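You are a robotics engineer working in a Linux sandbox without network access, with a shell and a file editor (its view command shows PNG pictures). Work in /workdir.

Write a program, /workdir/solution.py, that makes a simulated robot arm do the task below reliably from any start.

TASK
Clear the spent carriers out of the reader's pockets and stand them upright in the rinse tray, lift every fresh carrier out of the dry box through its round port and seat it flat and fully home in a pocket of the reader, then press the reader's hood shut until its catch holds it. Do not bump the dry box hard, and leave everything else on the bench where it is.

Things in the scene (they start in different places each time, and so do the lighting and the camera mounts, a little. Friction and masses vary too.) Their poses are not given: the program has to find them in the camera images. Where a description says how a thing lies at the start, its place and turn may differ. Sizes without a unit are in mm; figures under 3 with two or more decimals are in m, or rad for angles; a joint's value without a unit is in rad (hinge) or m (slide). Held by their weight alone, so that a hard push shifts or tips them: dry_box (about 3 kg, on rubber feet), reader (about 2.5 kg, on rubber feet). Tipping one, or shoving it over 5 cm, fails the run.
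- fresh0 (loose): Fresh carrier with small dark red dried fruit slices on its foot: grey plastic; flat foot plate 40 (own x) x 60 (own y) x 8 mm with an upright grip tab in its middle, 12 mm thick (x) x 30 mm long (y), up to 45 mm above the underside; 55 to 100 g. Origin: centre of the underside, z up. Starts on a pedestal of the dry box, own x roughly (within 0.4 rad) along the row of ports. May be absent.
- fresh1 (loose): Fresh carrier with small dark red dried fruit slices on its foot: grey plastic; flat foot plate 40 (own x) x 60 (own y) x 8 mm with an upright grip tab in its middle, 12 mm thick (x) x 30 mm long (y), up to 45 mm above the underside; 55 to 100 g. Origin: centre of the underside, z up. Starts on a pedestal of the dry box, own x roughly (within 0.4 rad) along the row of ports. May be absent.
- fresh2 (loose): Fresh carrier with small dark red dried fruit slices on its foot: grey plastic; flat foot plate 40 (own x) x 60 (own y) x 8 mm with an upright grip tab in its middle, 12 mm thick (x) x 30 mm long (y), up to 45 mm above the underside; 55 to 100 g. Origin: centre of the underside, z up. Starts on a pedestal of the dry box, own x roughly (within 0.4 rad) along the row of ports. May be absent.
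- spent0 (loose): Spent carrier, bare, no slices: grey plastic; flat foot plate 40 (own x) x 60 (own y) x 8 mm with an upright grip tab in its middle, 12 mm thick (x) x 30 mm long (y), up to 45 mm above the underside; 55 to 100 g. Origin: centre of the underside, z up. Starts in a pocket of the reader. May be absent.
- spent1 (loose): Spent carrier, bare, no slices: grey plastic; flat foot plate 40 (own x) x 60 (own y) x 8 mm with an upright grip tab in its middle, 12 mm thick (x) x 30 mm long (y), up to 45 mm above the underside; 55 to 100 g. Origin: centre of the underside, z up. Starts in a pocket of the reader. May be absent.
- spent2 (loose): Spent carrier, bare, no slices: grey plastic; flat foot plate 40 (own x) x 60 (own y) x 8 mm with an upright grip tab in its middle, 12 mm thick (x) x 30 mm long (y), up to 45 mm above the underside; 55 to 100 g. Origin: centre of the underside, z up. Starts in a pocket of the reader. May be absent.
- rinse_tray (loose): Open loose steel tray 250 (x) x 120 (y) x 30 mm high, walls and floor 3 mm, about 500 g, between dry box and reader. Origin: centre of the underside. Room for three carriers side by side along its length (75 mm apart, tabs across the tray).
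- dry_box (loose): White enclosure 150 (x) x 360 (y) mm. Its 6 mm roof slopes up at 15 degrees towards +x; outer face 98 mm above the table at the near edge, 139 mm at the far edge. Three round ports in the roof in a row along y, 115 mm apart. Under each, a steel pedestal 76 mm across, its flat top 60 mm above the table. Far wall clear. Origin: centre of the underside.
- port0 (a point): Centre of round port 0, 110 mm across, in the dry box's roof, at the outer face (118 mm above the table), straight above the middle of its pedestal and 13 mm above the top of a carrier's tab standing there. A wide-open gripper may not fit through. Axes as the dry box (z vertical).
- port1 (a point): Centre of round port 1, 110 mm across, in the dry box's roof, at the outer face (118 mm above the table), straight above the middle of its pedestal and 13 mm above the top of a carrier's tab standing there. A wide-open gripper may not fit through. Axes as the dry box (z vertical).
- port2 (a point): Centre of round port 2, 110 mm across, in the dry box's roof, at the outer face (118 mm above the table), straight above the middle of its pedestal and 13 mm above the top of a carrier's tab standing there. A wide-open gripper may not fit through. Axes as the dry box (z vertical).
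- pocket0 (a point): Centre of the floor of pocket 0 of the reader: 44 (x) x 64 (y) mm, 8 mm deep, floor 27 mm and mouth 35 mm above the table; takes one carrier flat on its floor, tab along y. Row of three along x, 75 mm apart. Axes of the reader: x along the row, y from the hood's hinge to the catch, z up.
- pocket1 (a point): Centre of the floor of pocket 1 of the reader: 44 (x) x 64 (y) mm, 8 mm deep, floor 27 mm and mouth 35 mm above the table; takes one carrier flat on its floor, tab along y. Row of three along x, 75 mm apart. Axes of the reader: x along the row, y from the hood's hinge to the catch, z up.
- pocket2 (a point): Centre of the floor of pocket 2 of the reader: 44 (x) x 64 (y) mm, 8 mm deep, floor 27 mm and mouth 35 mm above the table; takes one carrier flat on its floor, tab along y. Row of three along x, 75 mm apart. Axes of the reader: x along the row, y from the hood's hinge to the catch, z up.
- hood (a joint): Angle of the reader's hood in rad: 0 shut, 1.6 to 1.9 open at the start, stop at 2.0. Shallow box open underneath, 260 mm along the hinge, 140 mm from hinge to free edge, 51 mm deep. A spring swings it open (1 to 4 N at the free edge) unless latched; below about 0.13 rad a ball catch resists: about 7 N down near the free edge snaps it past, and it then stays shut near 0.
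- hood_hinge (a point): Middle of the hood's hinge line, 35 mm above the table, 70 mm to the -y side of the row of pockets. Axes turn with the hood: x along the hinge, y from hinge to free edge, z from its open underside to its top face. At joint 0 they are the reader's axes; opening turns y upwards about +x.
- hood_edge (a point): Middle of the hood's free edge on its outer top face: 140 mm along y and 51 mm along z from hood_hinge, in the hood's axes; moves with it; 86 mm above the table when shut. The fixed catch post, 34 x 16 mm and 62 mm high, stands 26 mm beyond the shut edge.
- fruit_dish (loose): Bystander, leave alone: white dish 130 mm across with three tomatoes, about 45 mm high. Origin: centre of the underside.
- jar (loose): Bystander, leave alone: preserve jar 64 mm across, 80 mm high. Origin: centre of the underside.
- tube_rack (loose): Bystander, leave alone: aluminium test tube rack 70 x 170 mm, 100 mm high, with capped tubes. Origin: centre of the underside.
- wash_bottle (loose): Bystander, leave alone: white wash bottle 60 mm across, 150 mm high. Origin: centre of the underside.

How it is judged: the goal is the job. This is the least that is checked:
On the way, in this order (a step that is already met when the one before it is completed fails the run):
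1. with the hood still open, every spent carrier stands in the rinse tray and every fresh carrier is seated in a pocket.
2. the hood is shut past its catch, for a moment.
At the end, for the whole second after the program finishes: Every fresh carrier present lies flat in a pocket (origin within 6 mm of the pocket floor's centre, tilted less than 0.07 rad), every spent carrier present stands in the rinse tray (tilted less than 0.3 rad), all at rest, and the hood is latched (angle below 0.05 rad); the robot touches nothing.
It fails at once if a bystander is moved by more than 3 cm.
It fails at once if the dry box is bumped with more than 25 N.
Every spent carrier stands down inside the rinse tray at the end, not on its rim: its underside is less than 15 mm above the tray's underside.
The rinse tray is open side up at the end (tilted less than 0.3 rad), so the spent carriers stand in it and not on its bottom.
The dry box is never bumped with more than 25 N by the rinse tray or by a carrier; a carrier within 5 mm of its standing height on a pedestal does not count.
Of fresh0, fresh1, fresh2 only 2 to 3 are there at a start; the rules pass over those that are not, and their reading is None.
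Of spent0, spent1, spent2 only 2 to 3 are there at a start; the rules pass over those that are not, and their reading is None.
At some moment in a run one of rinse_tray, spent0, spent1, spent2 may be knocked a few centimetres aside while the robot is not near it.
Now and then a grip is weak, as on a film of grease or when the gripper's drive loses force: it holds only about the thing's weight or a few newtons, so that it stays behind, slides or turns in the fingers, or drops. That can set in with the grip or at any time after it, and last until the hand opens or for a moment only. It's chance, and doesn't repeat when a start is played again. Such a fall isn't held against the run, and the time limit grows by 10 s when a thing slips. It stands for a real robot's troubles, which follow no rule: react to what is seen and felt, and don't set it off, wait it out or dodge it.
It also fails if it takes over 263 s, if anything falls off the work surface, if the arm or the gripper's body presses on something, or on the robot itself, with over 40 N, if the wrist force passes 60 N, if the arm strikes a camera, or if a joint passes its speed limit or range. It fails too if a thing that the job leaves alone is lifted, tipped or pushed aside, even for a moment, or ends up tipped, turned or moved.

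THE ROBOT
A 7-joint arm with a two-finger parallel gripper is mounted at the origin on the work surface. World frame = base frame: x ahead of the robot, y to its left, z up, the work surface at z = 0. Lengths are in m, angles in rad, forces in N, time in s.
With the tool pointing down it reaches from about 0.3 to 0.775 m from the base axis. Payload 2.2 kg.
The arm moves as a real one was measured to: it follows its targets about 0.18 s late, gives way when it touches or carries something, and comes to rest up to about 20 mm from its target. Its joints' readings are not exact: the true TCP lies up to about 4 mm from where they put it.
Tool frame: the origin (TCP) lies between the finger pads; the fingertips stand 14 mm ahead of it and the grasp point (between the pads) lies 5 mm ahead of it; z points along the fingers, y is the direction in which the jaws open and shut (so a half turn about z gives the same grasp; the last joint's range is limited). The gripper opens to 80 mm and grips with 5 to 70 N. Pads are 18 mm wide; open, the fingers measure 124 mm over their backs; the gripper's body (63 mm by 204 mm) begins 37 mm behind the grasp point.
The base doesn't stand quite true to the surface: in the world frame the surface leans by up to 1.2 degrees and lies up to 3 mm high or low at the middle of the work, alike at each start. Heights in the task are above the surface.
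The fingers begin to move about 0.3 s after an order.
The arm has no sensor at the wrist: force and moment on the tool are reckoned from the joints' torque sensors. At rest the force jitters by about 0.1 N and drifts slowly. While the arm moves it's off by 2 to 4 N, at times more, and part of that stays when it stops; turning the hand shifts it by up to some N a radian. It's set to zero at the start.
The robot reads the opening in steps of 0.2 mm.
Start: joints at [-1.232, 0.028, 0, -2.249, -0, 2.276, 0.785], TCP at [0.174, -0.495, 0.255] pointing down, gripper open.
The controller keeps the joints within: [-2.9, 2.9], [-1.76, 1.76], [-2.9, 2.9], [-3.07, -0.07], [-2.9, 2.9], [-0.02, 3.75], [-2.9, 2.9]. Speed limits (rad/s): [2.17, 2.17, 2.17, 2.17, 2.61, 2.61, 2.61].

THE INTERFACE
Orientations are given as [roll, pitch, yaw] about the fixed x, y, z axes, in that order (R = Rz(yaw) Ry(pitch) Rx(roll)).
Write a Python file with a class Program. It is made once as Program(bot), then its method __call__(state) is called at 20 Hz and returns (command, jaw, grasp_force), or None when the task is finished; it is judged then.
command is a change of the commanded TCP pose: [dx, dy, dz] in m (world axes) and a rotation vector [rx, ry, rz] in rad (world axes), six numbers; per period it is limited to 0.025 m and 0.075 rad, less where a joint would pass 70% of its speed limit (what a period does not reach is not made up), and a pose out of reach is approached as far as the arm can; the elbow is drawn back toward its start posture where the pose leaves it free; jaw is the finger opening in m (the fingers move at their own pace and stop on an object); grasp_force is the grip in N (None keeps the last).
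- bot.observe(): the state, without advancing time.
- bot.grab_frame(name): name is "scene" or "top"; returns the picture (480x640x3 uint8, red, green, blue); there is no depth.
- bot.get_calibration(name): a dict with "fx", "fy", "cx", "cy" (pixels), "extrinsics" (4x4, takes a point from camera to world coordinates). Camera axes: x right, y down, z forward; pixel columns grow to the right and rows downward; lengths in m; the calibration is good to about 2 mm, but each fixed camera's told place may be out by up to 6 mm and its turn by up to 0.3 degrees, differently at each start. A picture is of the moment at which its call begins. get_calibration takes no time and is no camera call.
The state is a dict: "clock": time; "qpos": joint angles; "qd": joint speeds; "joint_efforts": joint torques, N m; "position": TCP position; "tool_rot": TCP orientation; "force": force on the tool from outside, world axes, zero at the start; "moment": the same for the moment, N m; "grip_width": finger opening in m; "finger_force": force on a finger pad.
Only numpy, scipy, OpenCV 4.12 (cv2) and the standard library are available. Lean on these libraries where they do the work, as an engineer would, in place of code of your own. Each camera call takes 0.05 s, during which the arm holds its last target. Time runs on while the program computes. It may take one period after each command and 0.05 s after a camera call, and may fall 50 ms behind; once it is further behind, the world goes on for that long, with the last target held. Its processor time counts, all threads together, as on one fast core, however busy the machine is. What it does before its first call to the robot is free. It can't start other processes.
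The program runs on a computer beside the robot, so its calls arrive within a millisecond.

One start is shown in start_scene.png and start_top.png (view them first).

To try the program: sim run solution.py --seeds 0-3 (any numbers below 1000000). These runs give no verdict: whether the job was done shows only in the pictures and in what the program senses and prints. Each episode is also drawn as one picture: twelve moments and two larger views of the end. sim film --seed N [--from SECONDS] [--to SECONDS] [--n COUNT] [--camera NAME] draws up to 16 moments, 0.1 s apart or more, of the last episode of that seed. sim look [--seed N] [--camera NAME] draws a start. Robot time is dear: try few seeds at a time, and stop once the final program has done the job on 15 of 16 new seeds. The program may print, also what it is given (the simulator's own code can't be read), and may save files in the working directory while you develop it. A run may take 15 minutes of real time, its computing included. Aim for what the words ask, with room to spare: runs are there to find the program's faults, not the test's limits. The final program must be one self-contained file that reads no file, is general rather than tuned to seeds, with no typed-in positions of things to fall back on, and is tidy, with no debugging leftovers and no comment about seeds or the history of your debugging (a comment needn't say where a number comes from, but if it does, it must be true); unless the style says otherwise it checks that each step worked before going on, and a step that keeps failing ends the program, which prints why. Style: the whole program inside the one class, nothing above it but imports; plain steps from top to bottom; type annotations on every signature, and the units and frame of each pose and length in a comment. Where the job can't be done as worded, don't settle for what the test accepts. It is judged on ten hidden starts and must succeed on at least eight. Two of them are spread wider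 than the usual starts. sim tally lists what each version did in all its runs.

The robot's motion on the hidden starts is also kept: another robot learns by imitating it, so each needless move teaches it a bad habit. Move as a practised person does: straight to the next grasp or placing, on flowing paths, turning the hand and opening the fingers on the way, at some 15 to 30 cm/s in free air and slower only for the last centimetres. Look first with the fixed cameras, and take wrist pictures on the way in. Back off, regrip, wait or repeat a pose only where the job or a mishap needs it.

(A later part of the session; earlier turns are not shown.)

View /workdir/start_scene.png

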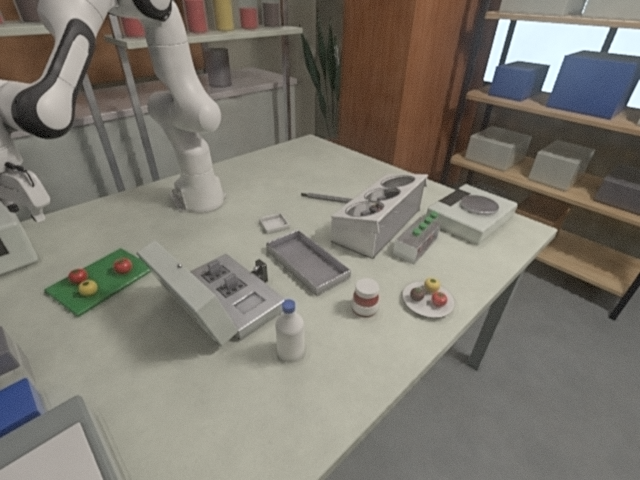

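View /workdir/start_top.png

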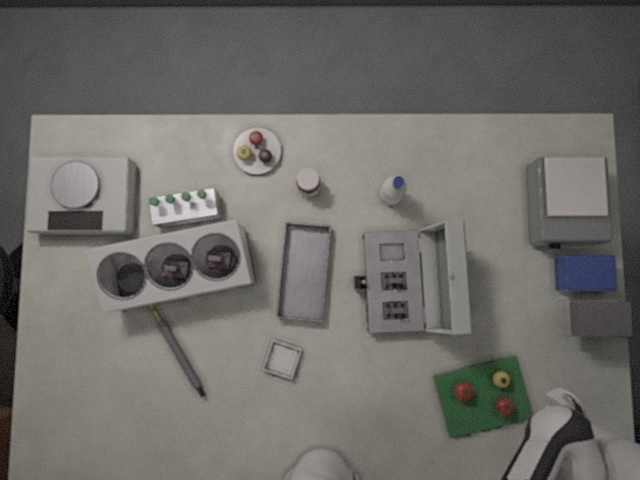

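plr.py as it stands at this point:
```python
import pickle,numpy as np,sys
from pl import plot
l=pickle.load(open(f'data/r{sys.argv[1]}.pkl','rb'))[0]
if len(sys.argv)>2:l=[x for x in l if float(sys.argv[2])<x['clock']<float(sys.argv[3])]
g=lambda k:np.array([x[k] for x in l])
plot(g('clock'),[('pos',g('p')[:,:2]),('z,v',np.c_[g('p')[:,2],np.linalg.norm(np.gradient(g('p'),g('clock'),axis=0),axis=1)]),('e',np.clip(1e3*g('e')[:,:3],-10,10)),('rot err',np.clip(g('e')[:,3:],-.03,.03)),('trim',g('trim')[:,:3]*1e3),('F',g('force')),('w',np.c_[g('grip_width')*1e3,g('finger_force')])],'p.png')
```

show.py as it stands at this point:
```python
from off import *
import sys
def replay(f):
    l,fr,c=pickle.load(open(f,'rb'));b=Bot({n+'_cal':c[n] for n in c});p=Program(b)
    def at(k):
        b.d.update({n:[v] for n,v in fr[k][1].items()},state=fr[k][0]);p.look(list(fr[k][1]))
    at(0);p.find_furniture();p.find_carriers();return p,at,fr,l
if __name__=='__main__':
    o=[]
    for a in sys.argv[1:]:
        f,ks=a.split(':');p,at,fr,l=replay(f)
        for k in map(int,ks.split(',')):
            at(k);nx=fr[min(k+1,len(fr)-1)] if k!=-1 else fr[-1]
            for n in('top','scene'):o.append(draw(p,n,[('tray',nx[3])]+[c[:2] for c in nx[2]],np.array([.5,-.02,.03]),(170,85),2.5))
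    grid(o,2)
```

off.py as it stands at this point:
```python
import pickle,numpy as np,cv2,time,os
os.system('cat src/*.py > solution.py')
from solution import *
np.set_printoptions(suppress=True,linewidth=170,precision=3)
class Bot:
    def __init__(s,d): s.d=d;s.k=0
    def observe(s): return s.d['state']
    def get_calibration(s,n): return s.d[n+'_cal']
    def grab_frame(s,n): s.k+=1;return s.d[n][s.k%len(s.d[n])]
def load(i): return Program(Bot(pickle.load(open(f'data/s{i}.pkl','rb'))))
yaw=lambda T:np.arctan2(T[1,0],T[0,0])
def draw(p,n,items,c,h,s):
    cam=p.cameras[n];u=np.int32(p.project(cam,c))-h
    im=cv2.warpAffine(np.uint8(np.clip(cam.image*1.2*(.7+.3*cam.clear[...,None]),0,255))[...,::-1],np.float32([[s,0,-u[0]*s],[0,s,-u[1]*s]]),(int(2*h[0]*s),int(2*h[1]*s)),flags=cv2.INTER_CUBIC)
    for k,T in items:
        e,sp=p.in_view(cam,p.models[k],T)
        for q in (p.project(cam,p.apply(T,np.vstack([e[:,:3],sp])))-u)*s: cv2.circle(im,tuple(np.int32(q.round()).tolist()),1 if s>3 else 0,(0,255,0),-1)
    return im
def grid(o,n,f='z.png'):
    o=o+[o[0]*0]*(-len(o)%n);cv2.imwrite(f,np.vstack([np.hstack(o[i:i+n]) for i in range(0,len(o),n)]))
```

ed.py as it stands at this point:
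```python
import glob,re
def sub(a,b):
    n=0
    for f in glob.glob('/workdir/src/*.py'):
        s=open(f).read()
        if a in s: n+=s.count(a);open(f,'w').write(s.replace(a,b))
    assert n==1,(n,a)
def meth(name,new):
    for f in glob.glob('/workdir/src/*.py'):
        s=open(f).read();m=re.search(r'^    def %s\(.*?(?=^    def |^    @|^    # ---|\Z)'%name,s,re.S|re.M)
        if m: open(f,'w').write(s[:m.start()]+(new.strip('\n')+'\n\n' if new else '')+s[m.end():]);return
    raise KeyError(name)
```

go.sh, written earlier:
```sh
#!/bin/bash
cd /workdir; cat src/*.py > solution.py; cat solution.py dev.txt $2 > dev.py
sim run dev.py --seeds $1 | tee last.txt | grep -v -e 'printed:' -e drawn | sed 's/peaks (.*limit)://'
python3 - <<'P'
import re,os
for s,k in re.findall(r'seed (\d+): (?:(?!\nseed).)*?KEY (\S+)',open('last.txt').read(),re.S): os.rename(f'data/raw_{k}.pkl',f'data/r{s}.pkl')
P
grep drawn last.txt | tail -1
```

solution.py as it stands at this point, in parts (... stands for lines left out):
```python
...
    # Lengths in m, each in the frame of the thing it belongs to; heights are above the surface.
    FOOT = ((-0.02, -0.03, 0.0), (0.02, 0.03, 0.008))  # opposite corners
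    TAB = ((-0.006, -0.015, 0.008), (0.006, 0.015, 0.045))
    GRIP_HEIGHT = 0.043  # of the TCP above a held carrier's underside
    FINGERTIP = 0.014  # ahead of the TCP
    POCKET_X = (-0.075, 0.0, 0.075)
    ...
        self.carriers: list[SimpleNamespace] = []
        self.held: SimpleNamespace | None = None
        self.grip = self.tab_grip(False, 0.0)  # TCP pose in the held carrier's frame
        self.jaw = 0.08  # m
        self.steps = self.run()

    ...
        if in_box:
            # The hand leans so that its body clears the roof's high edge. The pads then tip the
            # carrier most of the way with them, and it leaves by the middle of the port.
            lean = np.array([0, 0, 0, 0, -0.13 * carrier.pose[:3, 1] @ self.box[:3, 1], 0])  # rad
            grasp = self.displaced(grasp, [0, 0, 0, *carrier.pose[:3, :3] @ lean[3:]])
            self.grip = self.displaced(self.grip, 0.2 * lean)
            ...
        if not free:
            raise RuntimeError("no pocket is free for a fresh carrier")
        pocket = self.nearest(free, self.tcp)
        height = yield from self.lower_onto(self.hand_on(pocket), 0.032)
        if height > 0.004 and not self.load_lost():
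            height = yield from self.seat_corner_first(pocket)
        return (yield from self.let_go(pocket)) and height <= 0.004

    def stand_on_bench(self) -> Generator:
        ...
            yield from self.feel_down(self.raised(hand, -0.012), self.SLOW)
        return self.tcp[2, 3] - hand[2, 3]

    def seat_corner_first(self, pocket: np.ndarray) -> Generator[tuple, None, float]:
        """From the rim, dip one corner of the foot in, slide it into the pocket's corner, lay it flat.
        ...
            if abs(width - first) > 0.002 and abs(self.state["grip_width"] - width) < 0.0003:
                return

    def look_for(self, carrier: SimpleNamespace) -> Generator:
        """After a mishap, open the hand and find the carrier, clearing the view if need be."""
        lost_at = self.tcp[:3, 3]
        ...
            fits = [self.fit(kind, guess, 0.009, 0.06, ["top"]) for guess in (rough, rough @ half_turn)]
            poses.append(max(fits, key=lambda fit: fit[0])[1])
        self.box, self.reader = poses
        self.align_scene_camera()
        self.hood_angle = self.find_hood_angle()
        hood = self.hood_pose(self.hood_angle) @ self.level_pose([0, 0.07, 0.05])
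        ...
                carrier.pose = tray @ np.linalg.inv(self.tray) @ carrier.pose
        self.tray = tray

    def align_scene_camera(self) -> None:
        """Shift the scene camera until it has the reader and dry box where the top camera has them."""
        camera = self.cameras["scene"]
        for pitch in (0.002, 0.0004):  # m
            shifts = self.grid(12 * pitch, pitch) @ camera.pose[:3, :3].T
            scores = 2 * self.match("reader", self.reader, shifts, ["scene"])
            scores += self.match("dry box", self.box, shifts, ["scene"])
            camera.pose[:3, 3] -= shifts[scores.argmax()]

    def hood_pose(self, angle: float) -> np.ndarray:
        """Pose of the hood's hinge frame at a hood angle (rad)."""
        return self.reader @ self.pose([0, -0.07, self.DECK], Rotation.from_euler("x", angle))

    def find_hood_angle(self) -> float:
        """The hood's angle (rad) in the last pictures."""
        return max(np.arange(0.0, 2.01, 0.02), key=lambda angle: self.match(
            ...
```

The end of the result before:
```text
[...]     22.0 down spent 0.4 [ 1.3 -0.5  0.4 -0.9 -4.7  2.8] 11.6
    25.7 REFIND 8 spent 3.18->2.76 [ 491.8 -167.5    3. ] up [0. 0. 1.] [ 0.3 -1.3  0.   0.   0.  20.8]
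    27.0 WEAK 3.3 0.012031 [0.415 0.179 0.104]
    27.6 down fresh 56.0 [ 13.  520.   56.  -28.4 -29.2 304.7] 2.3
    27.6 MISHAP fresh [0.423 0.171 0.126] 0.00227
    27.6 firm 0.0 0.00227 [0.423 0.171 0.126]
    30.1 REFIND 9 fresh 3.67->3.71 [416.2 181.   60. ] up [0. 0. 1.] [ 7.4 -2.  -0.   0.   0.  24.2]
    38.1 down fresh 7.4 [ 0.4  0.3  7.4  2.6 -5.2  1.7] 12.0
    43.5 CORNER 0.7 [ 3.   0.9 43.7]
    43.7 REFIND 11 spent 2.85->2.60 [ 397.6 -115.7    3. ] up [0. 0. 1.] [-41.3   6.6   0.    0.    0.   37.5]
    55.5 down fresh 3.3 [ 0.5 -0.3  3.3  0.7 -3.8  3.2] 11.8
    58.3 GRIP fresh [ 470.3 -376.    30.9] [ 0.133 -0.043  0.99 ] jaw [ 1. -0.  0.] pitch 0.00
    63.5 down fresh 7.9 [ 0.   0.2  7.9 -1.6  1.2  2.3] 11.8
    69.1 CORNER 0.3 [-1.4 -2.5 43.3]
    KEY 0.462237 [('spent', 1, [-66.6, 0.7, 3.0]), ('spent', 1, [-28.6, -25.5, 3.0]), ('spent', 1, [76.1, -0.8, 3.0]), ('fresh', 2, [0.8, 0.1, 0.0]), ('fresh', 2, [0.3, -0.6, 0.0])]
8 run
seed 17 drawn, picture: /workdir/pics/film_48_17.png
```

```bash
cd /workdir; for i in 10 11 12 13 14 15 16 17; do cp data/r$i.pkl keep/a$i.pkl; done; python3 plr.py 15 22 31; cat > zoom.py <<'E'
from show import *
o=[]
for a in sys.argv[1:]:
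    f,ks,c=a.split(':');p,at,fr,l=replay(f)
    for k in map(int,ks.split(',')):
        at(k);nx=fr[min(k+1,len(fr)-1)] if k!=-1 else fr[-1]
        P=np.array(eval(c)) if ',' in c else nx[2][int(c)][1][:3,3]
        for n in('top','scene'):o+=[draw(p,n,it,P+[0,0,.01],(40,32),5) for it in([],[x[:2] for x in nx[2]])]
grid(o,4)
E
python3 zoom.py keep/a15.pkl:10:0 keep/a15.pkl:9:2 keep/a14.pkl:7:0 keep/a17.pkl:14:.47,-.376,.03 keep/a10.pkl:6:0
cat > t5.py <<'E'
from off import *
for i in range(20):
    p=load(i);p.look(frames=3);p.find_furniture();p.find_carriers();c=p.cameras['scene'];G=p.grid(.008,.0005);S=G@c.pose[:3,:3].T
    print(i,[(1e3*G[sum(p.match(k,T,S,['scene']) for k,T in it).argmax(),:2]).round(1).tolist() for it in([('reader',p.reader)],[('spent',x.pose) for x in p.carriers if x.kind=='spent'],[('dry box',p.box)],[('tray',p.tray)])],[x.kind[0] for x in p.carriers])
E
python3 t5.py
```

View /workdir/z.png

View /workdir/p.png

```text
0 [[0.0, 0.0], [-2.0, 0.0], [-1.5, -0.5], [0.5, 0.5]] ['s', 's', 'f', 'f']
1 [[0.0, 0.5], [0.0, -1.0], [4.5, -3.5], [0.0, 0.0]] ['s', 's', 's', 'f', 'f']
2 [[0.0, -0.5], [1.0, -2.0], [2.5, 0.5], [-1.0, 4.0]] ['s', 's', 'f', 'f']
3 [[0.0, -0.5], [1.5, -2.0], [-2.5, 1.0], [-3.5, 3.0]] ['s', 's', 's', 'f', 'f']
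4 [[0.0, 0.5], [-0.5, 0.5], [-1.0, -1.0], [5.5, 2.0]] ['s', 's', 'f', 'f']
5 [[0.5, 0.5], [-1.5, 0.0], [1.5, -1.0], [-5.0, 4.5]] ['s', 's', 'f', 'f']
6 [[0.0, -0.5], [-0.5, 0.0], [-0.5, 1.0], [-0.5, -0.5]] ['s', 's', 's', 'f', 'f']
7 [[0.0, 0.0], [0.5, -1.0], [7.5, 2.5], [0.5, 1.0]] ['s', 's', 's', 'f', 'f', 'f']
8 [[0.0, -0.5], [2.0, -2.5], [-2.5, 5.0], [-1.5, -0.5]] ['s', 's', 's', 'f', 'f']
9 [[0.5, 0.0], [-2.0, -0.5], [-4.0, -1.0], [-3.5, -2.5]] ['s', 's', 's', 'f', 'f']
10 [[0.5, 0.5], [-1.0, 1.0], [-1.5, -0.5], [-5.5, -2.0]] ['s', 's', 'f', 'f']
11 [[-0.5, -0.5], [-0.5, -1.5], [-0.5, 1.5], [0.0, 0.0]] ['s', 's', 'f', 'f', 'f']
12 [[0.0, -0.5], [0.0, -1.5], [1.0, 2.0], [0.0, 0.5]] ['s', 's', 'f', 'f']
13 [[0.0, -0.5], [-2.5, -1.0], [-1.0, 3.0], [-4.5, 3.5]] ['s', 's', 's', 'f', 'f', 'f']
14 [[-1.0, 0.0], [0.0, -2.0], [3.0, -2.0], [1.0, 5.5]] ['s', 's', 'f', 'f']
15 [[-0.5, 0.0], [-1.5, -1.0], [7.0, -0.5], [-1.5, 4.5]] ['s', 's', 'f', 'f']
16 [[0.0, 0.0], [2.0, -2.5], [-4.0, -0.5], [0.0, 0.0]] ['s', 's', 'f', 'f', 'f']
17 [[0.0, 0.5], [-0.5, 0.0], [4.5, -3.0], [4.5, 1.0]] ['s', 's', 's', 'f', 'f']
18 [[-0.5, 0.0], [-1.0, 0.0], [4.0, 1.0], [0.0, 0.0]] ['s', 's', 'f', 'f']
19 [[-0.5, -0.5], [0.0, -2.5], [1.0, 1.5], [-8.0, -1.0]] ['s', 's', 's', 'f', 'f']
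```

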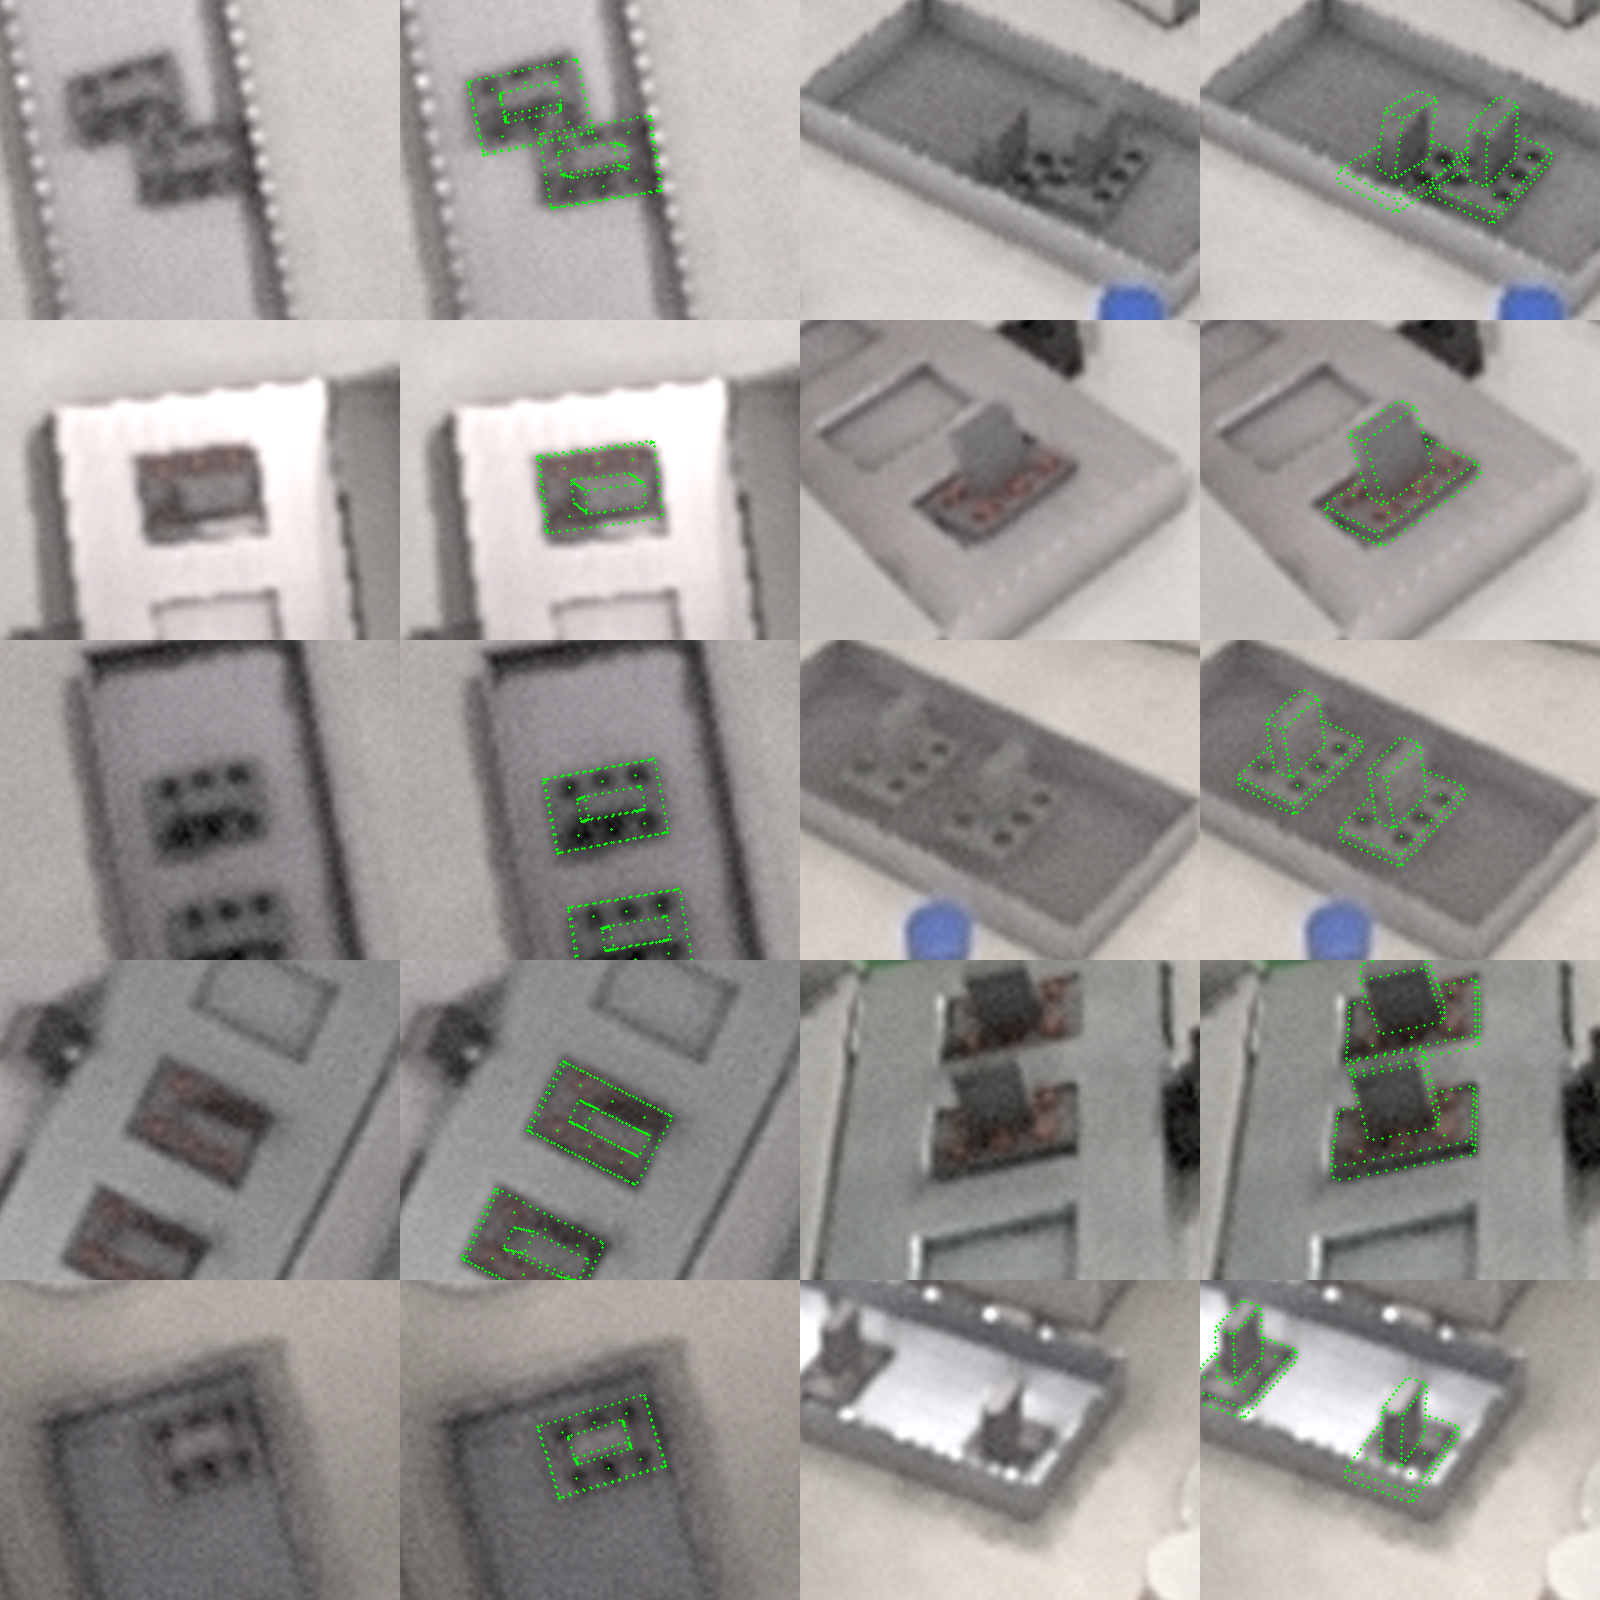

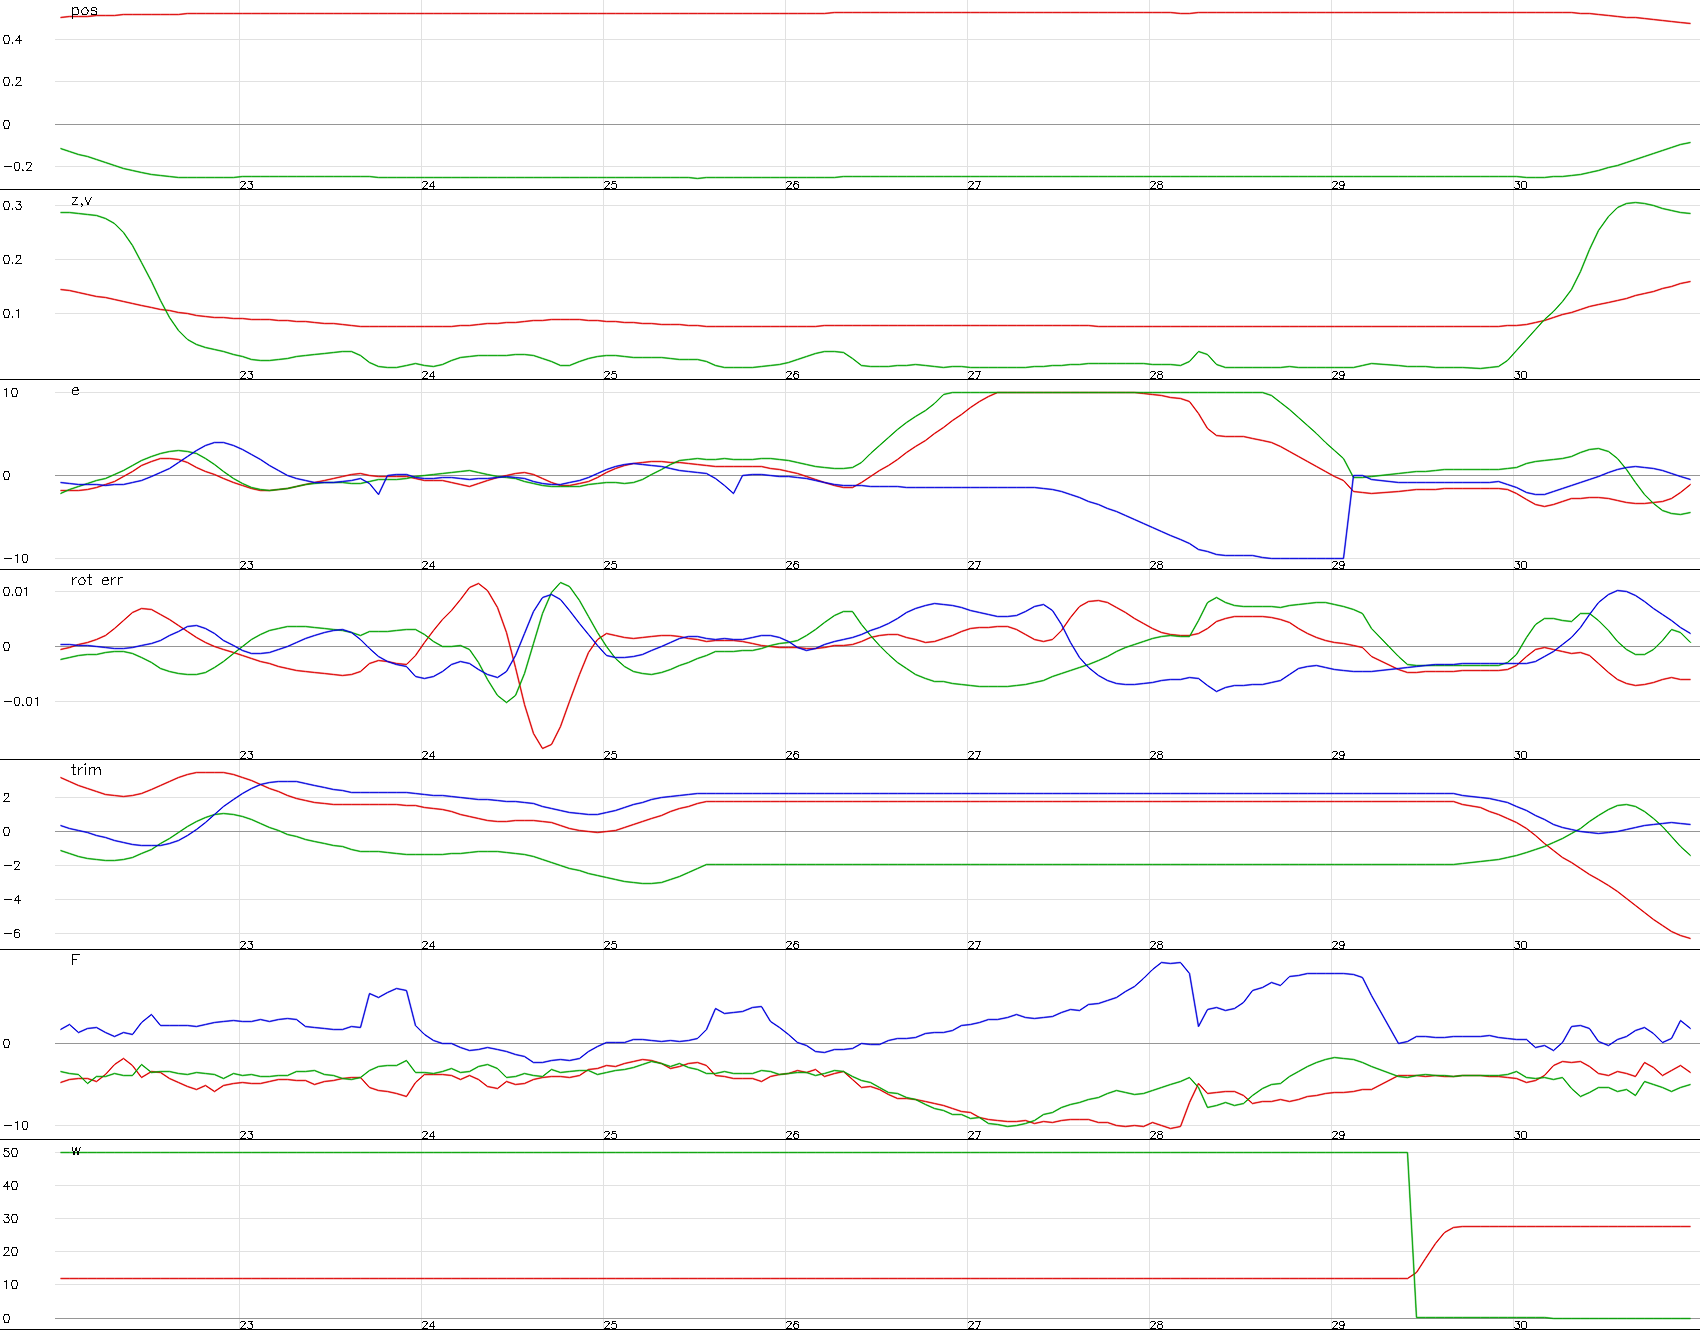

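```bash
cd /workdir; cat > t6.py <<'E'
from off import *
A=[]
for i in range(20):
    p=load(i);p.look(frames=3);p.find_furniture();p.find_carriers()
    d=np.array([np.r_[p.within(p.nearest(p.pockets(),c.pose),c.pose)[:2],p.difference(p.reader,c.pose)[5]] for c in p.carriers if c.kind=='spent'])*1e3
    A.append(np.r_[d.mean(0),d.std(0,ddof=1)]);print(i,d.T.round(1).tolist())
print(np.mean(A,0),np.std(A,0))
E
python3 t6.py
python3 - <<'E'
from ed import *
meth('align_scene_camera','''
    def align_scene_camera(self) -> None:
        """Move the scene camera until it has the reader and dry box where the top camera has them."""
        camera = self.cameras["scene"]
        rows, shifts = [], []
        for kind, pose, height in (("reader", self.reader, self.DECK), ("dry box", self.box, self.ROOF_MIDDLE)):
            ray = pose[:3, 3] + height * self.UP - camera.pose[:3, 3]
            across = np.linalg.svd(ray[None])[2][1:]  # two directions square to the line of sight
            trials = self.grid(0.021, 0.0007)[:, :2]
            shifts.append(trials[self.match(kind, pose, trials @ across, ["scene"]).argmax()])
            rows.append(across @ np.hstack([np.eye(3), np.cross(ray, np.eye(3))]))
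        error = np.linalg.lstsq(np.vstack(rows), np.concatenate(shifts))[0]
        camera.pose = self.displaced(camera.pose, -error)
''')
meth('seat_corner_first','''
    def feel_for_pocket(self, hand: np.ndarray) -> Generator[tuple, None, np.ndarray]:
        """From the rim, dip a corner of the foot into the pocket and touch two of its walls.

        Takes the TCP pose that should have seated the carrier; gives the level shift (m) it needs.
        """
        along, across = self.reader[:3, 0], self.reader[:3, 1]
        foot = np.linalg.inv(self.grip)[:3, 3]  # m, tool frame
        tilted = self.displaced(hand, [0, 0, 0, *(0.15 * across - 0.1 * along)])
        tilted[:2, 3] += (self.apply(hand, foot) - self.apply(tilted, foot) - 0.004 * (along + across))[:2]
        height = self.tcp[2, 3] - hand[2, 3]
        yield from self.move(self.raised(self.goal, 0.005), 0.05)
        yield from self.move(self.raised(tilted, height + 0.01), self.SLOW)
        yield from self.feel_down(self.raised(tilted, height - 0.006), 0.02)
        dipped = self.raised(self.goal, 0.001)
        for axis in (across, along):  # the arm gives way for what the wall does not allow
            yield from self.move(self.level_pose(0.015 * axis) @ dipped, 0.04, touching=True)
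            yield from self.hold(0.35, touching=True)
            dipped[:3, 3] += axis * ((self.tcp[:3, 3] - dipped[:3, 3]) @ axis - self.POCKET_PLAY)
            yield from self.move(dipped, 0.05, touching=True)
        shift = (self.apply(dipped, foot) - self.apply(hand, foot)) * [1, 1, 0]
        yield from self.move(self.level_pose(shift + (height + 0.003) * self.UP) @ hand, 0.02)
        return shift
''')
sub('''        height = yield from self.lower_onto(self.hand_on(pocket), 0.032)
        if height > 0.004 and not self.load_lost():
            height = yield from self.seat_corner_first(pocket)
''','''        hand = self.level_pose(self.pocket_shift) @ self.hand_on(pocket)
        height = yield from self.lower_onto(hand, 0.032)
        if height > 0.004 and not self.load_lost():
            shift = yield from self.feel_for_pocket(hand)
            yield from self.feel_down(self.level_pose(shift - 0.012 * self.UP) @ hand, self.SLOW)
            height = self.tcp[2, 3] - hand[2, 3]
            if height <= 0.004 and np.linalg.norm(shift) < 0.005:  # more than that was a slip
                self.pocket_shift += 0.5 * shift
''')
sub("        self.jaw = 0.08","        self.pocket_shift = np.zeros(3)  # m, from where pockets are seen to where they were felt\n        self.jaw = 0.08")
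sub("    DECK = ","    POCKET_PLAY = 0.002  # on each side of a carrier's foot\n    DECK = ")
sub("GRIP_HEIGHT = 0.043","GRIP_HEIGHT = 0.045");sub("-0.13 * carrier","-0.08 * carrier")
s=open('dev.txt').read()
s=s.replace("seat_corner_first","feel_for_pocket").replace("s.P('CORNER',mm(h),mm(s.within(s.for_arm(p),s.tcp)))","s.P('CORNER',mm(h@s.reader[:3,:3]),mm(s.state['grip_width']))")
s=s.replace("    def look_for(","""    def let_go(s,p):
        if s.held.kind=='fresh' and s.in_pocket(p):s.P('release',mm(s.within(s.for_arm(p),s.tcp@np.linalg.inv(s.grip))))
        return (yield from super().let_go(p))
    def look_for(""")
open('dev.txt','w').write(s)
E
cat > probe.txt <<'E'

Dev=Program
class Program(Dev):
    def lower_onto(s,h,a):
        r=yield from super().lower_onto(h,a)
        if s.held.kind=='fresh' and not s.load_lost():
            s.P('from',s.held.pose[:2,3],'%.2f'%np.arctan(s.held.pose[1,0]/s.held.pose[0,0]),'to',h[:2,3],'%.2f'%np.arctan(s.reader[1,0]/s.reader[0,0]))
            if r<.004:
                yield from s.move(s.raised(h,.008),.03);yield from s.hold(.5)
            return .008
        return r
    def let_go(s,p):
        s.pocket_shift*=0
        return (yield from super().let_go(p))
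E
./go.sh 20-27 probe.txt | grep -v -e 'down spent' -e wrist_N
```

```text
0 [[0.1, -0.0], [-0.6, 0.3], [0.0, 0.0]]
1 [[0.8, 0.1, 1.2], [0.0, -0.3, -0.2], [-0.0, -0.0, -0.0]]
2 [[-0.4, 0.8], [0.0, -0.3], [-0.0, 33.3]]
3 [[0.5, 0.9, 0.4], [-0.9, -0.8, -0.5], [-50.0, 33.3, 16.7]]
4 [[0.3, 1.0], [-0.0, -0.3], [0.0, -16.7]]
5 [[-0.2, -0.2], [-0.6, -1.0], [16.7, 0.0]]
6 [[0.3, 0.0, 0.3], [-0.6, -0.4, -0.6], [0.0, 16.7, 0.0]]
7 [[-0.0, 0.3, 0.3], [-0.3, -0.0, -0.6], [-16.7, 0.0, 0.0]]
8 [[0.4, 0.5, 0.9], [-0.3, -0.2, -0.8], [-16.7, -16.7, 0.0]]
9 [[0.4, 0.3, 0.7], [-0.6, 0.0, 0.1], [16.7, 0.0, 16.7]]
10 [[-0.3, -1.0], [-0.0, -0.7], [-16.7, 0.0]]
11 [[1.7, 1.3], [0.3, -0.7], [0.0, 16.7]]
12 [[-0.3, 0.4], [0.3, -0.3], [16.7, 16.7]]
13 [[-0.1, 0.2, 1.0], [0.3, 0.4, 0.0], [-0.0, -0.0, -16.7]]
14 [[-0.9, -1.9], [-1.2, -1.0], [16.7, 33.3]]
15 [[0.0, -0.0], [0.0, -0.3], [-33.3, 50.0]]
16 [[0.3, -0.3], [0.3, 0.3], [-16.7, -16.7]]
17 [[-0.3, 0.0, 0.2], [-0.1, 0.0, -0.6], [16.7, 16.7, 33.3]]
18 [[0.3, 1.0], [-0.3, -0.4], [33.3, 16.7]]
19 [[0.7, 0.6, 1.0], [0.7, -0.3, -0.0], [33.3, 0.0, 0.0]]
[ 0.235 -0.265  5.139  0.353  0.288 13.714] [ 0.574  0.333 11.957  0.216  0.175 14.089]
seed 20: ran (61.23 s, 1.08 s of it while the program computed)
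    5.9 WEAK 7.1 0.012031 [ 0.411 -0.242  0.073]
    6.3 MISHAP spent [ 0.413 -0.245  0.092] 0.003632
    6.3 firm 0.0 0.003632 [ 0.413 -0.245  0.092]
    31.9 down fresh 0.4 [ 0.4  0.2  0.4  1.7 -1.3 -0.7] 11.8
    31.9 from [0.527 0.126] -0.47 to [ 0.559 -0.227] 0.09
    36.8 CORNER [ 1.7 -1.8  0. ] 11.8
    37.7 release [ 2.7 -1.5  0.2]
    47.5 down fresh 1.6 [ 0.1  1.1  1.6  3.7 -1.3 -2.8] 11.6
    47.5 from [0.586 0.359] -0.52 to [ 0.485 -0.234] 0.09
    52.1 CORNER [ 2.1 -0.2  0. ] 11.6
    52.9 release [2.8 0.  1.4]
    KEY 0.456399 [('spent', 1, [70.7, -1.0, 3.0]), ('spent', 1, [1.0, -1.0, 3.0]), ('spent', 2, [-68.7, -0.6, 3.0]), ('fresh', 1, [1.0, -0.1, 0.0]), ('fresh', 1, [0.4, -0.3, 0.0])]
seed 21: ran (52.29 s, 1.64 s of it while the program computed)
    24.0 down fresh 1.5 [-1.   1.2  1.5  3.2  0.5 -2.8] 11.6
    24.0 from [0.548 0.391] 0.15 to [ 0.538 -0.14 ] 0.28
    28.4 CORNER [1.1 1.1 0. ] 11.8
    29.2 release [1.8 0.7 1.5]
    39.2 down fresh 8.5 [-0.1  0.9  8.5  5.  -1.8 -3.3] 11.8
    39.2 from [0.518 0.511] 0.38 to [ 0.466 -0.162] 0.28
    42.9 CORNER [1.4 3.9 0. ] 11.8
    43.7 release [2.2 3.8 1.5]
    43.8 TRAY MOVED [ 29.6 -13.    0. ]
    KEY 0.456068 [('spent', 1, [-33.9, 1.2, 6.9]), ('spent', 1, [35.5, -1.2, 3.0]), ('fresh', 1, [0.8, 0.4, 0.0]), ('fresh', 1, [0.4, 0.2, 0.0])]
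seed 22: ran (75.04 s, 1.69 s of it while the program computed)
    30.9 down fresh 7.4 [-0.2  0.7  7.4  2.9 -1.2  0.6] 11.8
    30.9 from [0.52  0.082] 0.14 to [ 0.513 -0.353] 0.11
    35.0 CORNER [-1.4 -1.5  0. ] 11.8
    35.7 release [ 0.1 -3.2  6.4]
    36.4 MISHAP fresh [ 0.514 -0.354  0.077] 0.027694
    38.7 REFIND 11 fresh 5.23->6.54 [ 508.9 -356.4   27. ] up [0. 0. 1.] [ 0.7 -0.4  0.   0.   0.  13. ]
    46.5 down fresh 9.2 [ 0.4  0.9  9.2  4.2 -3.9 -2. ] 11.8
    46.5 from [0.521 0.194] -0.00 to [ 0.438 -0.362] 0.11
    50.6 CORNER [-0.8  0.1  0. ] 11.8
    51.4 release [0.  0.4 1.7]
    61.6 down fresh 9.1 [ 0.8  0.5  9.1  4.8 -7.2 -7.2] 11.6
    61.6 from [0.522 0.311] 0.28 to [ 0.364 -0.371] 0.11
    65.8 CORNER [-0.7  2.3  0. ] 11.8
    66.5 release [0.2 3.2 1.6]
    KEY 0.428891 [('spent', 1, [7.0, -0.4, 3.0]), ('spent', 1, [81.6, -0.2, 3.0]), ('spent', 1, [-67.1, -0.8, 3.0]), ('fresh', 1, [0.9, -0.8, 0.0]), ('fresh', 1, [0.6, -0.5, 0.0]), ('fresh', 1, [0.4, -1.4, 0.0])]
seed 23: ran (95.16 s, 4.81 s of it while the program computed)
    30.4 down fresh 0.5 [-0.1  0.4  0.5  1.5 -1.2 -1. ] 11.8
    30.4 from [0.565 0.09 ] 0.05 to [ 0.379 -0.271] -0.63
    35.4 CORNER [ 0.7 -2.   0. ] 11.6
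    36.3 release [ 1.9 -2.4  0.1]
    36.5 REFIND 9 spent 3.90->3.94 [ 618.1 -253.3   13. ] up [-0.057  0.3    0.952] [ -26.9  -32.5   10.   437.3  175.2 3008.4]
    37.7 GRIP spent [ 618.1 -253.3   13. ] [-0.057  0.3    0.952] jaw [-1.  0. -0.] pitch -0.00
    52.8 MISHAP spent [ 0.649 -0.218  0.066] 0.026785999999999997
    55.2 REFIND 14 spent 3.94->3.68 [ 650.3 -219.7    3. ] up [0. 0. 1.] [ 5.   3.8  0.   0.   0.  42.3]
    65.1 down fresh 1.3 [ 0.7  0.6  1.3  2.6 -2.4  2.1] 11.8
    65.1 from [0.555 0.21 ] 0.29 to [ 0.44  -0.316] -0.63
    69.8 CORNER [2.1 0.8 0. ] 11.8
    70.6 release [2.4 0.  1.3]
    81.0 down fresh 1.2 [ 0.1 -0.1  1.2  4.2 -2.8  2.2] 11.8
    81.0 from [0.532 0.322] 0.38 to [ 0.501 -0.361] -0.63
    85.8 CORNER [ 0.8 -1.4  0. ] 11.8
    86.7 release [ 1.4 -1.9  1.2]
    KEY 0.446689 [('spent', 1, [-43.5, 1.0, 3.0]), ('spent', 1, [14.3, -1.6, 3.0]), ('spent', 2, [77.2, 5.6, 3.0]), ('fresh', 1, [1.4, -1.4, 0.0]), ('fresh', 1, [1.1, -2.5, 0.0]), ('fresh', 1, [1.8, -0.8, 0.0])]
seed 24: stopped at 172.92 s: the program stopped with an error, or used up its computing time (172.92 s, 9.92 s of it while the program computed)
    Traceback (most recent call last):
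      File "/workdir/dev.py", line 1071, in __call__
        pickle.dump((s.log,s.fr,{n:s.bot.get_calibration(n) for n in('top','scene')}),open(f'data/raw_{k}.pkl','wb'))
        ~~~~~~~~~~~^^^^^^^^^^^^^^^^^^^^^^^^^^^^^^^^^^^^^^^^^^^^^^^^^^^^^^^^^^^^^^^^^^^^^^^^^^^^^^^^^^^^^^^^^^^^^^^^^^
    OSError: [Errno 27] File too large
    12.9 WEAK 12.9 0.011803999999999999 [ 0.623 -0.317  0.072]
    13.3 MISHAP spent [ 0.625 -0.319  0.09 ] 0.005901999999999999
    13.3 firm 0.0 0.005901999999999999 [ 0.625 -0.319  0.09 ]
    20.0 GRIP spent [611.6 -91.2  12.9] [-0.071  0.287  0.955] jaw [-1.  0. -0.] pitch -0.00
    26.4 WEAK 5.0 0.0029509999999999996 [ 0.633 -0.1    0.062]
    26.5 MISHAP spent [ 0.633 -0.1    0.062] 0.000454
    26.5 firm 1.9 0.000454 [ 0.633 -0.1    0.062]
    30.7 REFIND 10 spent 2.90->3.70 [ 623.2 -138.2    3. ] up [0. 0. 1.] [  11.6  -47.    -9.9   20.  -299.3   33.2]
    35.2 MISHAP fresh [0.39  0.178 0.113] 0.027920999999999998
    37.4 REFIND 11 fresh 4.81->4.68 [384.4 183.4  60. ] up [0. 0. 1.] [    0.3    -0.     -0.     -0.     -0.  -3140.8]
    44.0 down fresh 12.4 [ 1.1  0.5 12.4  4.7 -3.7 -2.5] 11.6
    44.0 from [0.424 0.069] -0.02 to [ 0.476 -0.281] -0.22
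    47.9 CORNER [ 1.  -0.4  0. ] 11.6
    48.5 release [ 4.4 -4.2 13.7]
    49.1 MISHAP fresh [ 0.48  -0.283  0.086] 0.02724
    51.1 REFIND 15 fresh 6.02->4.08 [ 474.8 -276.5   33. ] up [ 0.133 -0.119  0.984] [   4.3   -3.3    6.  -144.1 -106.3   24.9]
    58.2 down fresh 14.5 [ 2.1  0.1 14.5  4.3 -6.7  1.7] 11.4
    58.2 from [0.384 0.183] 0.14 to [ 0.55  -0.298] -0.22
    62.4 CORNER [-0.1 -2.   0. ] 11.4
    63.3 release [-0.1 -3.5  7.5]
    63.9 MISHAP fresh [ 0.551 -0.3    0.08 ] 0.02724
    66.2 REFIND 19 fresh 4.68->4.29 [ 546.5 -290.2   35. ] up [0. 0. 1.] [  2.8  -0.9   8.    0.    0.  -18.7]
    69.8 WEAK 6.7 0.012031 [0.378 0.296 0.112]
    70.2 down fresh 52.8 [-243.3  612.7   52.8   -0.3   39.8  537.3] 2.5
    70.2 release [-371.   545.2   52.8]
    70.2 MISHAP fresh [0.38  0.298 0.125] 0.002497
    70.2 firm 0.0 0.002497 [0.38  0.298 0.125]
    72.7 REFIND 21 fresh 3.59->3.29 [373.4 301.7  60. ] up [0. 0. 1.] [   5.3    2.    -0.     0.     0.  3133. ]
    72.7 GRIP fresh [ 474.8 -276.5   33. ] [ 0.133 -0.119  0.984] jaw [ 1. -0.  0.] pitch -0.00
    78.0 down fresh 0.5 [ 0.4  0.1  0.5  2.  -1.5 -0.6] 11.6
    78.0 from [ 0.475 -0.276] -0.18 to [ 0.476 -0.281] -0.22
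    82.9 CORNER [-0.2 -0.   0. ] 11.6
    83.6 release [ 2.8 -0.6  6.9]
    84.2 MISHAP fresh [ 0.478 -0.282  0.079] 0.027467
    86.3 REFIND 25 fresh 4.08->4.47 [ 474.2 -274.2   31.5] up [ 0.164 -0.043  0.986] [   3.7   -1.     4.5  -78.6 -150.7  -15.1]
    89.2 MISHAP fresh [0.379 0.296 0.112] 0.027920999999999998
    91.5 REFIND 26 fresh 3.29->3.29 [373.3 301.9  60. ] up [0. 0. 1.] [-0.2  0.3  0.   0.   0.   0. ]
    91.5 GRIP fresh [ 474.2 -274.2   31.5] [ 0.164 -0.043  0.986] jaw [ 1. -0.  0.] pitch -0.00
    96.5 down fresh 10.6 [-2.  -2.  10.6  0.1  0.7  2. ] 11.6
    96.5 from [ 0.474 -0.274] -0.23 to [ 0.476 -0.281] -0.22
    100.7 CORNER [-0.  -0.3  0. ] 11.6
    101.6 release [ 1.  -0.4  2.4]
    102.2 GRIP fresh [ 546.5 -290.2   35. ] [0. 0. 1.] jaw [ 1. -0.  0.] pitch 0.00
    106.2 down fresh 14.0 [-1.1  1.3 14.   3.5  2.9 -4.8] 11.4
    106.2 from [ 0.546 -0.29 ] -0.24 to [ 0.55  -0.298] -0.22
    109.9 CORNER [4.1 1.3 0. ] 11.4
    110.7 release [3.5 1.2 8.5]
    111.3 MISHAP fresh [ 0.556 -0.297  0.082] 0.02724
    113.6 REFIND 32 fresh 4.29->5.33 [ 472.2 -273.2   27. ] up [0. 0. 1.] [-71.5  16.1   0.    0.    0.   31.3]
    116.4 MISHAP fresh [0.379 0.296 0.112] 0.027920999999999998
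    118.7 REFIND 33 fresh 3.29->3.32 [373.3 301.6  60. ] up [0. 0. 1.] [-0.  -0.3  0.   0.   0.   0. ]
    125.9 down fresh 50.5 [-6.2 13.4 50.5 -5.3  3.6 14.1] 11.4
    125.9 from [0.373 0.302] 0.32 to [ 0.55  -0.298] -0.22
    129.3 CORNER [9.  6.7 0. ] 11.6
    129.8 release [ 7.8  4.3 51.4]
    130.5 MISHAP fresh [ 0.56  -0.292  0.124] 0.02724
    132.6 REFIND 37 fresh 3.32->4.22 [ 545.9 -289.6   35. ] up [0. 0. 1.] [ 2.2 -0.3  8.   0.   0.  -2. ]
    132.6 GRIP fresh [ 545.9 -289.6   35. ] [0. 0. 1.] jaw [ 1. -0.  0.] pitch 0.00
    138.3 down fresh 15.6 [-1.2  1.5 15.6  5.3  2.   0.2] 11.1
    138.3 from [ 0.546 -0.29 ] -0.22 to [ 0.55  -0.298] -0.22
    142.4 CORNER [3.2 0.1 0. ] 11.1
    143.1 release [ 2.9 -0.4  9.6]
    143.8 MISHAP fresh [ 0.555 -0.299  0.083] 0.027013
    146.0 REFIND 41 fresh 4.22->4.21 [ 545.8 -290.3   35. ] up [0. 0. 1.] [ 2.1 -1.   8.   0.   0.  14.6]
    146.0 GRIP fresh [ 545.8 -290.3   35. ] [0. 0. 1.] jaw [ 1. -0.  0.] pitch 0.00
    151.4 down fresh 15.8 [-2.2  1.4 15.8  5.5  5.9  2.7] 11.1
    151.4 from [ 0.546 -0.29 ] -0.20 to [ 0.55  -0.298] -0.22
    155.2 CORNER [4.  1.9 0. ] 11.4
    156.0 release [3.2 1.4 9.5]
    156.6 MISHAP fresh [ 0.557 -0.296  0.083] 0.027013
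    158.9 REFIND 45 fresh 4.21->4.17 [ 546.5 -289.9   35. ] up [0. 0. 1.] [  2.8  -0.6   8.    0.    0.  -18.7]
    158.9 GRIP fresh [ 546.5 -289.9   35. ] [0. 0. 1.] jaw [ 1. -0.  0.] pitch 0.00
    164.6 down fresh 15.4 [-1.1  1.6 15.4  4.8  2.7 -4. ] 11.1
    164.6 from [ 0.546 -0.29 ] -0.24 to [ 0.55  -0.298] -0.22
    168.4 CORNER [4.  0.9 0. ] 11.1
    169.2 release [3.2 0.2 9.6]
    169.8 MISHAP fresh [ 0.557 -0.296  0.083] 0.027013
    172.1 REFIND 49 fresh 4.17->4.12 [ 546.5 -289.9   35. ] up [0. 0. 1.] [  2.8  -0.6   8.    0.    0.  -18.7]
    Stopped: a fresh carrier is not in place after 7 tries
    KEY 0.446208 [('spent', 2, [-75.7, -19.7, 3.0]), ('spent', 2, [27.2, -4.9, 3.0]), ('fresh', 3, [1.4, -1.7, 0.0]), ('fresh', 3, [1.7, 0.3, 0.0]), ('fresh', 8, [2.9, -0.0, 8.0])]
seed 25: ran (58.17 s, 2.82 s of it while the program computed)
    12.3 REFIND 4 spent 3.34->2.79 [498.2 -50.9   6.6] up [0.049 0.09  0.995] [  0.4  -2.7   3.6  52.1 -88.3 -55.6]
    13.4 WEAK 13.1 0.011803999999999999 [ 0.521 -0.263  0.073]
    14.0 MISHAP spent [ 0.525 -0.259  0.095] 0.003178
    14.0 firm 0.0 0.003178 [ 0.525 -0.259  0.095]
    23.1 REFIND 8 spent 3.82->2.94 [562.9 -85.9   6.1] up [0.087 0.048 0.995] [  -0.3   -1.     3.1   -1.8 -100.   -23.7]
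    28.3 down fresh 0.8 [ 0.1  0.7  0.8  3.  -1.1 -1. ] 11.8
    28.3 from [0.484 0.156] -0.31 to [ 0.521 -0.262] 0.42
    33.2 CORNER [-0.1 -0.5  0. ] 11.8
    33.9 release [0.5 0.4 0.9]
    44.2 down fresh 1.5 [ 0.9  0.6  1.5  3.9 -2.9 -2. ] 11.6
    44.2 from [0.559 0.359] -0.41 to [ 0.452 -0.293] 0.42
    48.9 CORNER [0.8 0.5 0. ] 11.6
    49.7 release [0.3 1.  1.6]
    KEY 0.431566 [('spent', 2, [40.2, -1.0, 6.1]), ('spent', 1, [-33.3, -2.2, 6.6]), ('fresh', 1, [0.6, 0.5, 0.0]), ('fresh', 1, [0.0, 0.0, 0.0])]
seed 26: ran (73.48 s, 4.42 s of it while the program computed)
    24.4 down fresh 7.8 [ 0.5  0.1  7.8  3.7 -5.   4.2] 11.8
    24.4 from [0.444 0.251] 0.31 to [ 0.48  -0.315] -0.02
    28.5 CORNER [ 0.5 -2.8  0. ] 11.8
    29.3 release [ 1.6 -3.4  0.8]
    39.8 down fresh 1.0 [ 0.2  0.8  1.   3.6 -2.9  2.4] 11.8
    39.8 from [0.436 0.372] 0.29 to [ 0.405 -0.314] -0.02
    44.4 CORNER [1.2 1.  0. ] 11.8
    45.2 release [2.1 0.5 1. ]
    56.5 down fresh 0.6 [-0.4  0.3  0.6  1.2 -0.4  0.9] 11.8
    56.5 from [0.429 0.487] -0.17 to [ 0.556 -0.316] -0.02
    61.1 CORNER [ 0.1 -1.7  0. ] 11.8
    62.0 release [ 0.9 -2.7  0.5]
    62.1 TRAY MOVED [-43.7 -29.1  -3.7]
    62.1 REFIND 11 spent 2.82->2.64 [484.5 -76.1   3. ] up [0. 0. 1.] [ 11.6   8.    0.    0.    0.  -37.9]
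    KEY 0.460519 [('spent', 1, [36.8, 12.7, 3.0]), ('spent', 1, [-31.7, 2.5, 3.0]), ('fresh', 1, [1.0, -0.3, 0.0]), ('fresh', 1, [2.3, -1.0, 0.0]), ('fresh', 1, [1.7, -0.6, 0.0])]
seed 27: ran (30.55 s, 6.25 s of it while the program computed)
    17.4 MISHAP fresh [0.461 0.016 0.166] 0.027694
    18.9 REFIND 6 fresh 5.74->2.78 [ 653.4 -139.7    3. ] up [0. 0. 1.] [  219.5  -191.9   -57.     -0.     -0.  -2847.5]
    23.7 MISHAP fresh [0.495 0.276 0.114] 0.027920999999999998
    Stopped: a fresh carrier has gone where the cameras cannot see it
    KEY 0.434956 [('spent', 1, [-34.4, 1.3, 3.0]), ('spent', 1, [35.0, 0.0, 3.0]), ('fresh', 1, [57.5, 239.9, -24.0]), ('fresh', 1, [23.2, 640.2, 33.0])]
8 run
seed 27 drawn, picture: /workdir/pics/film_56_27.png
```

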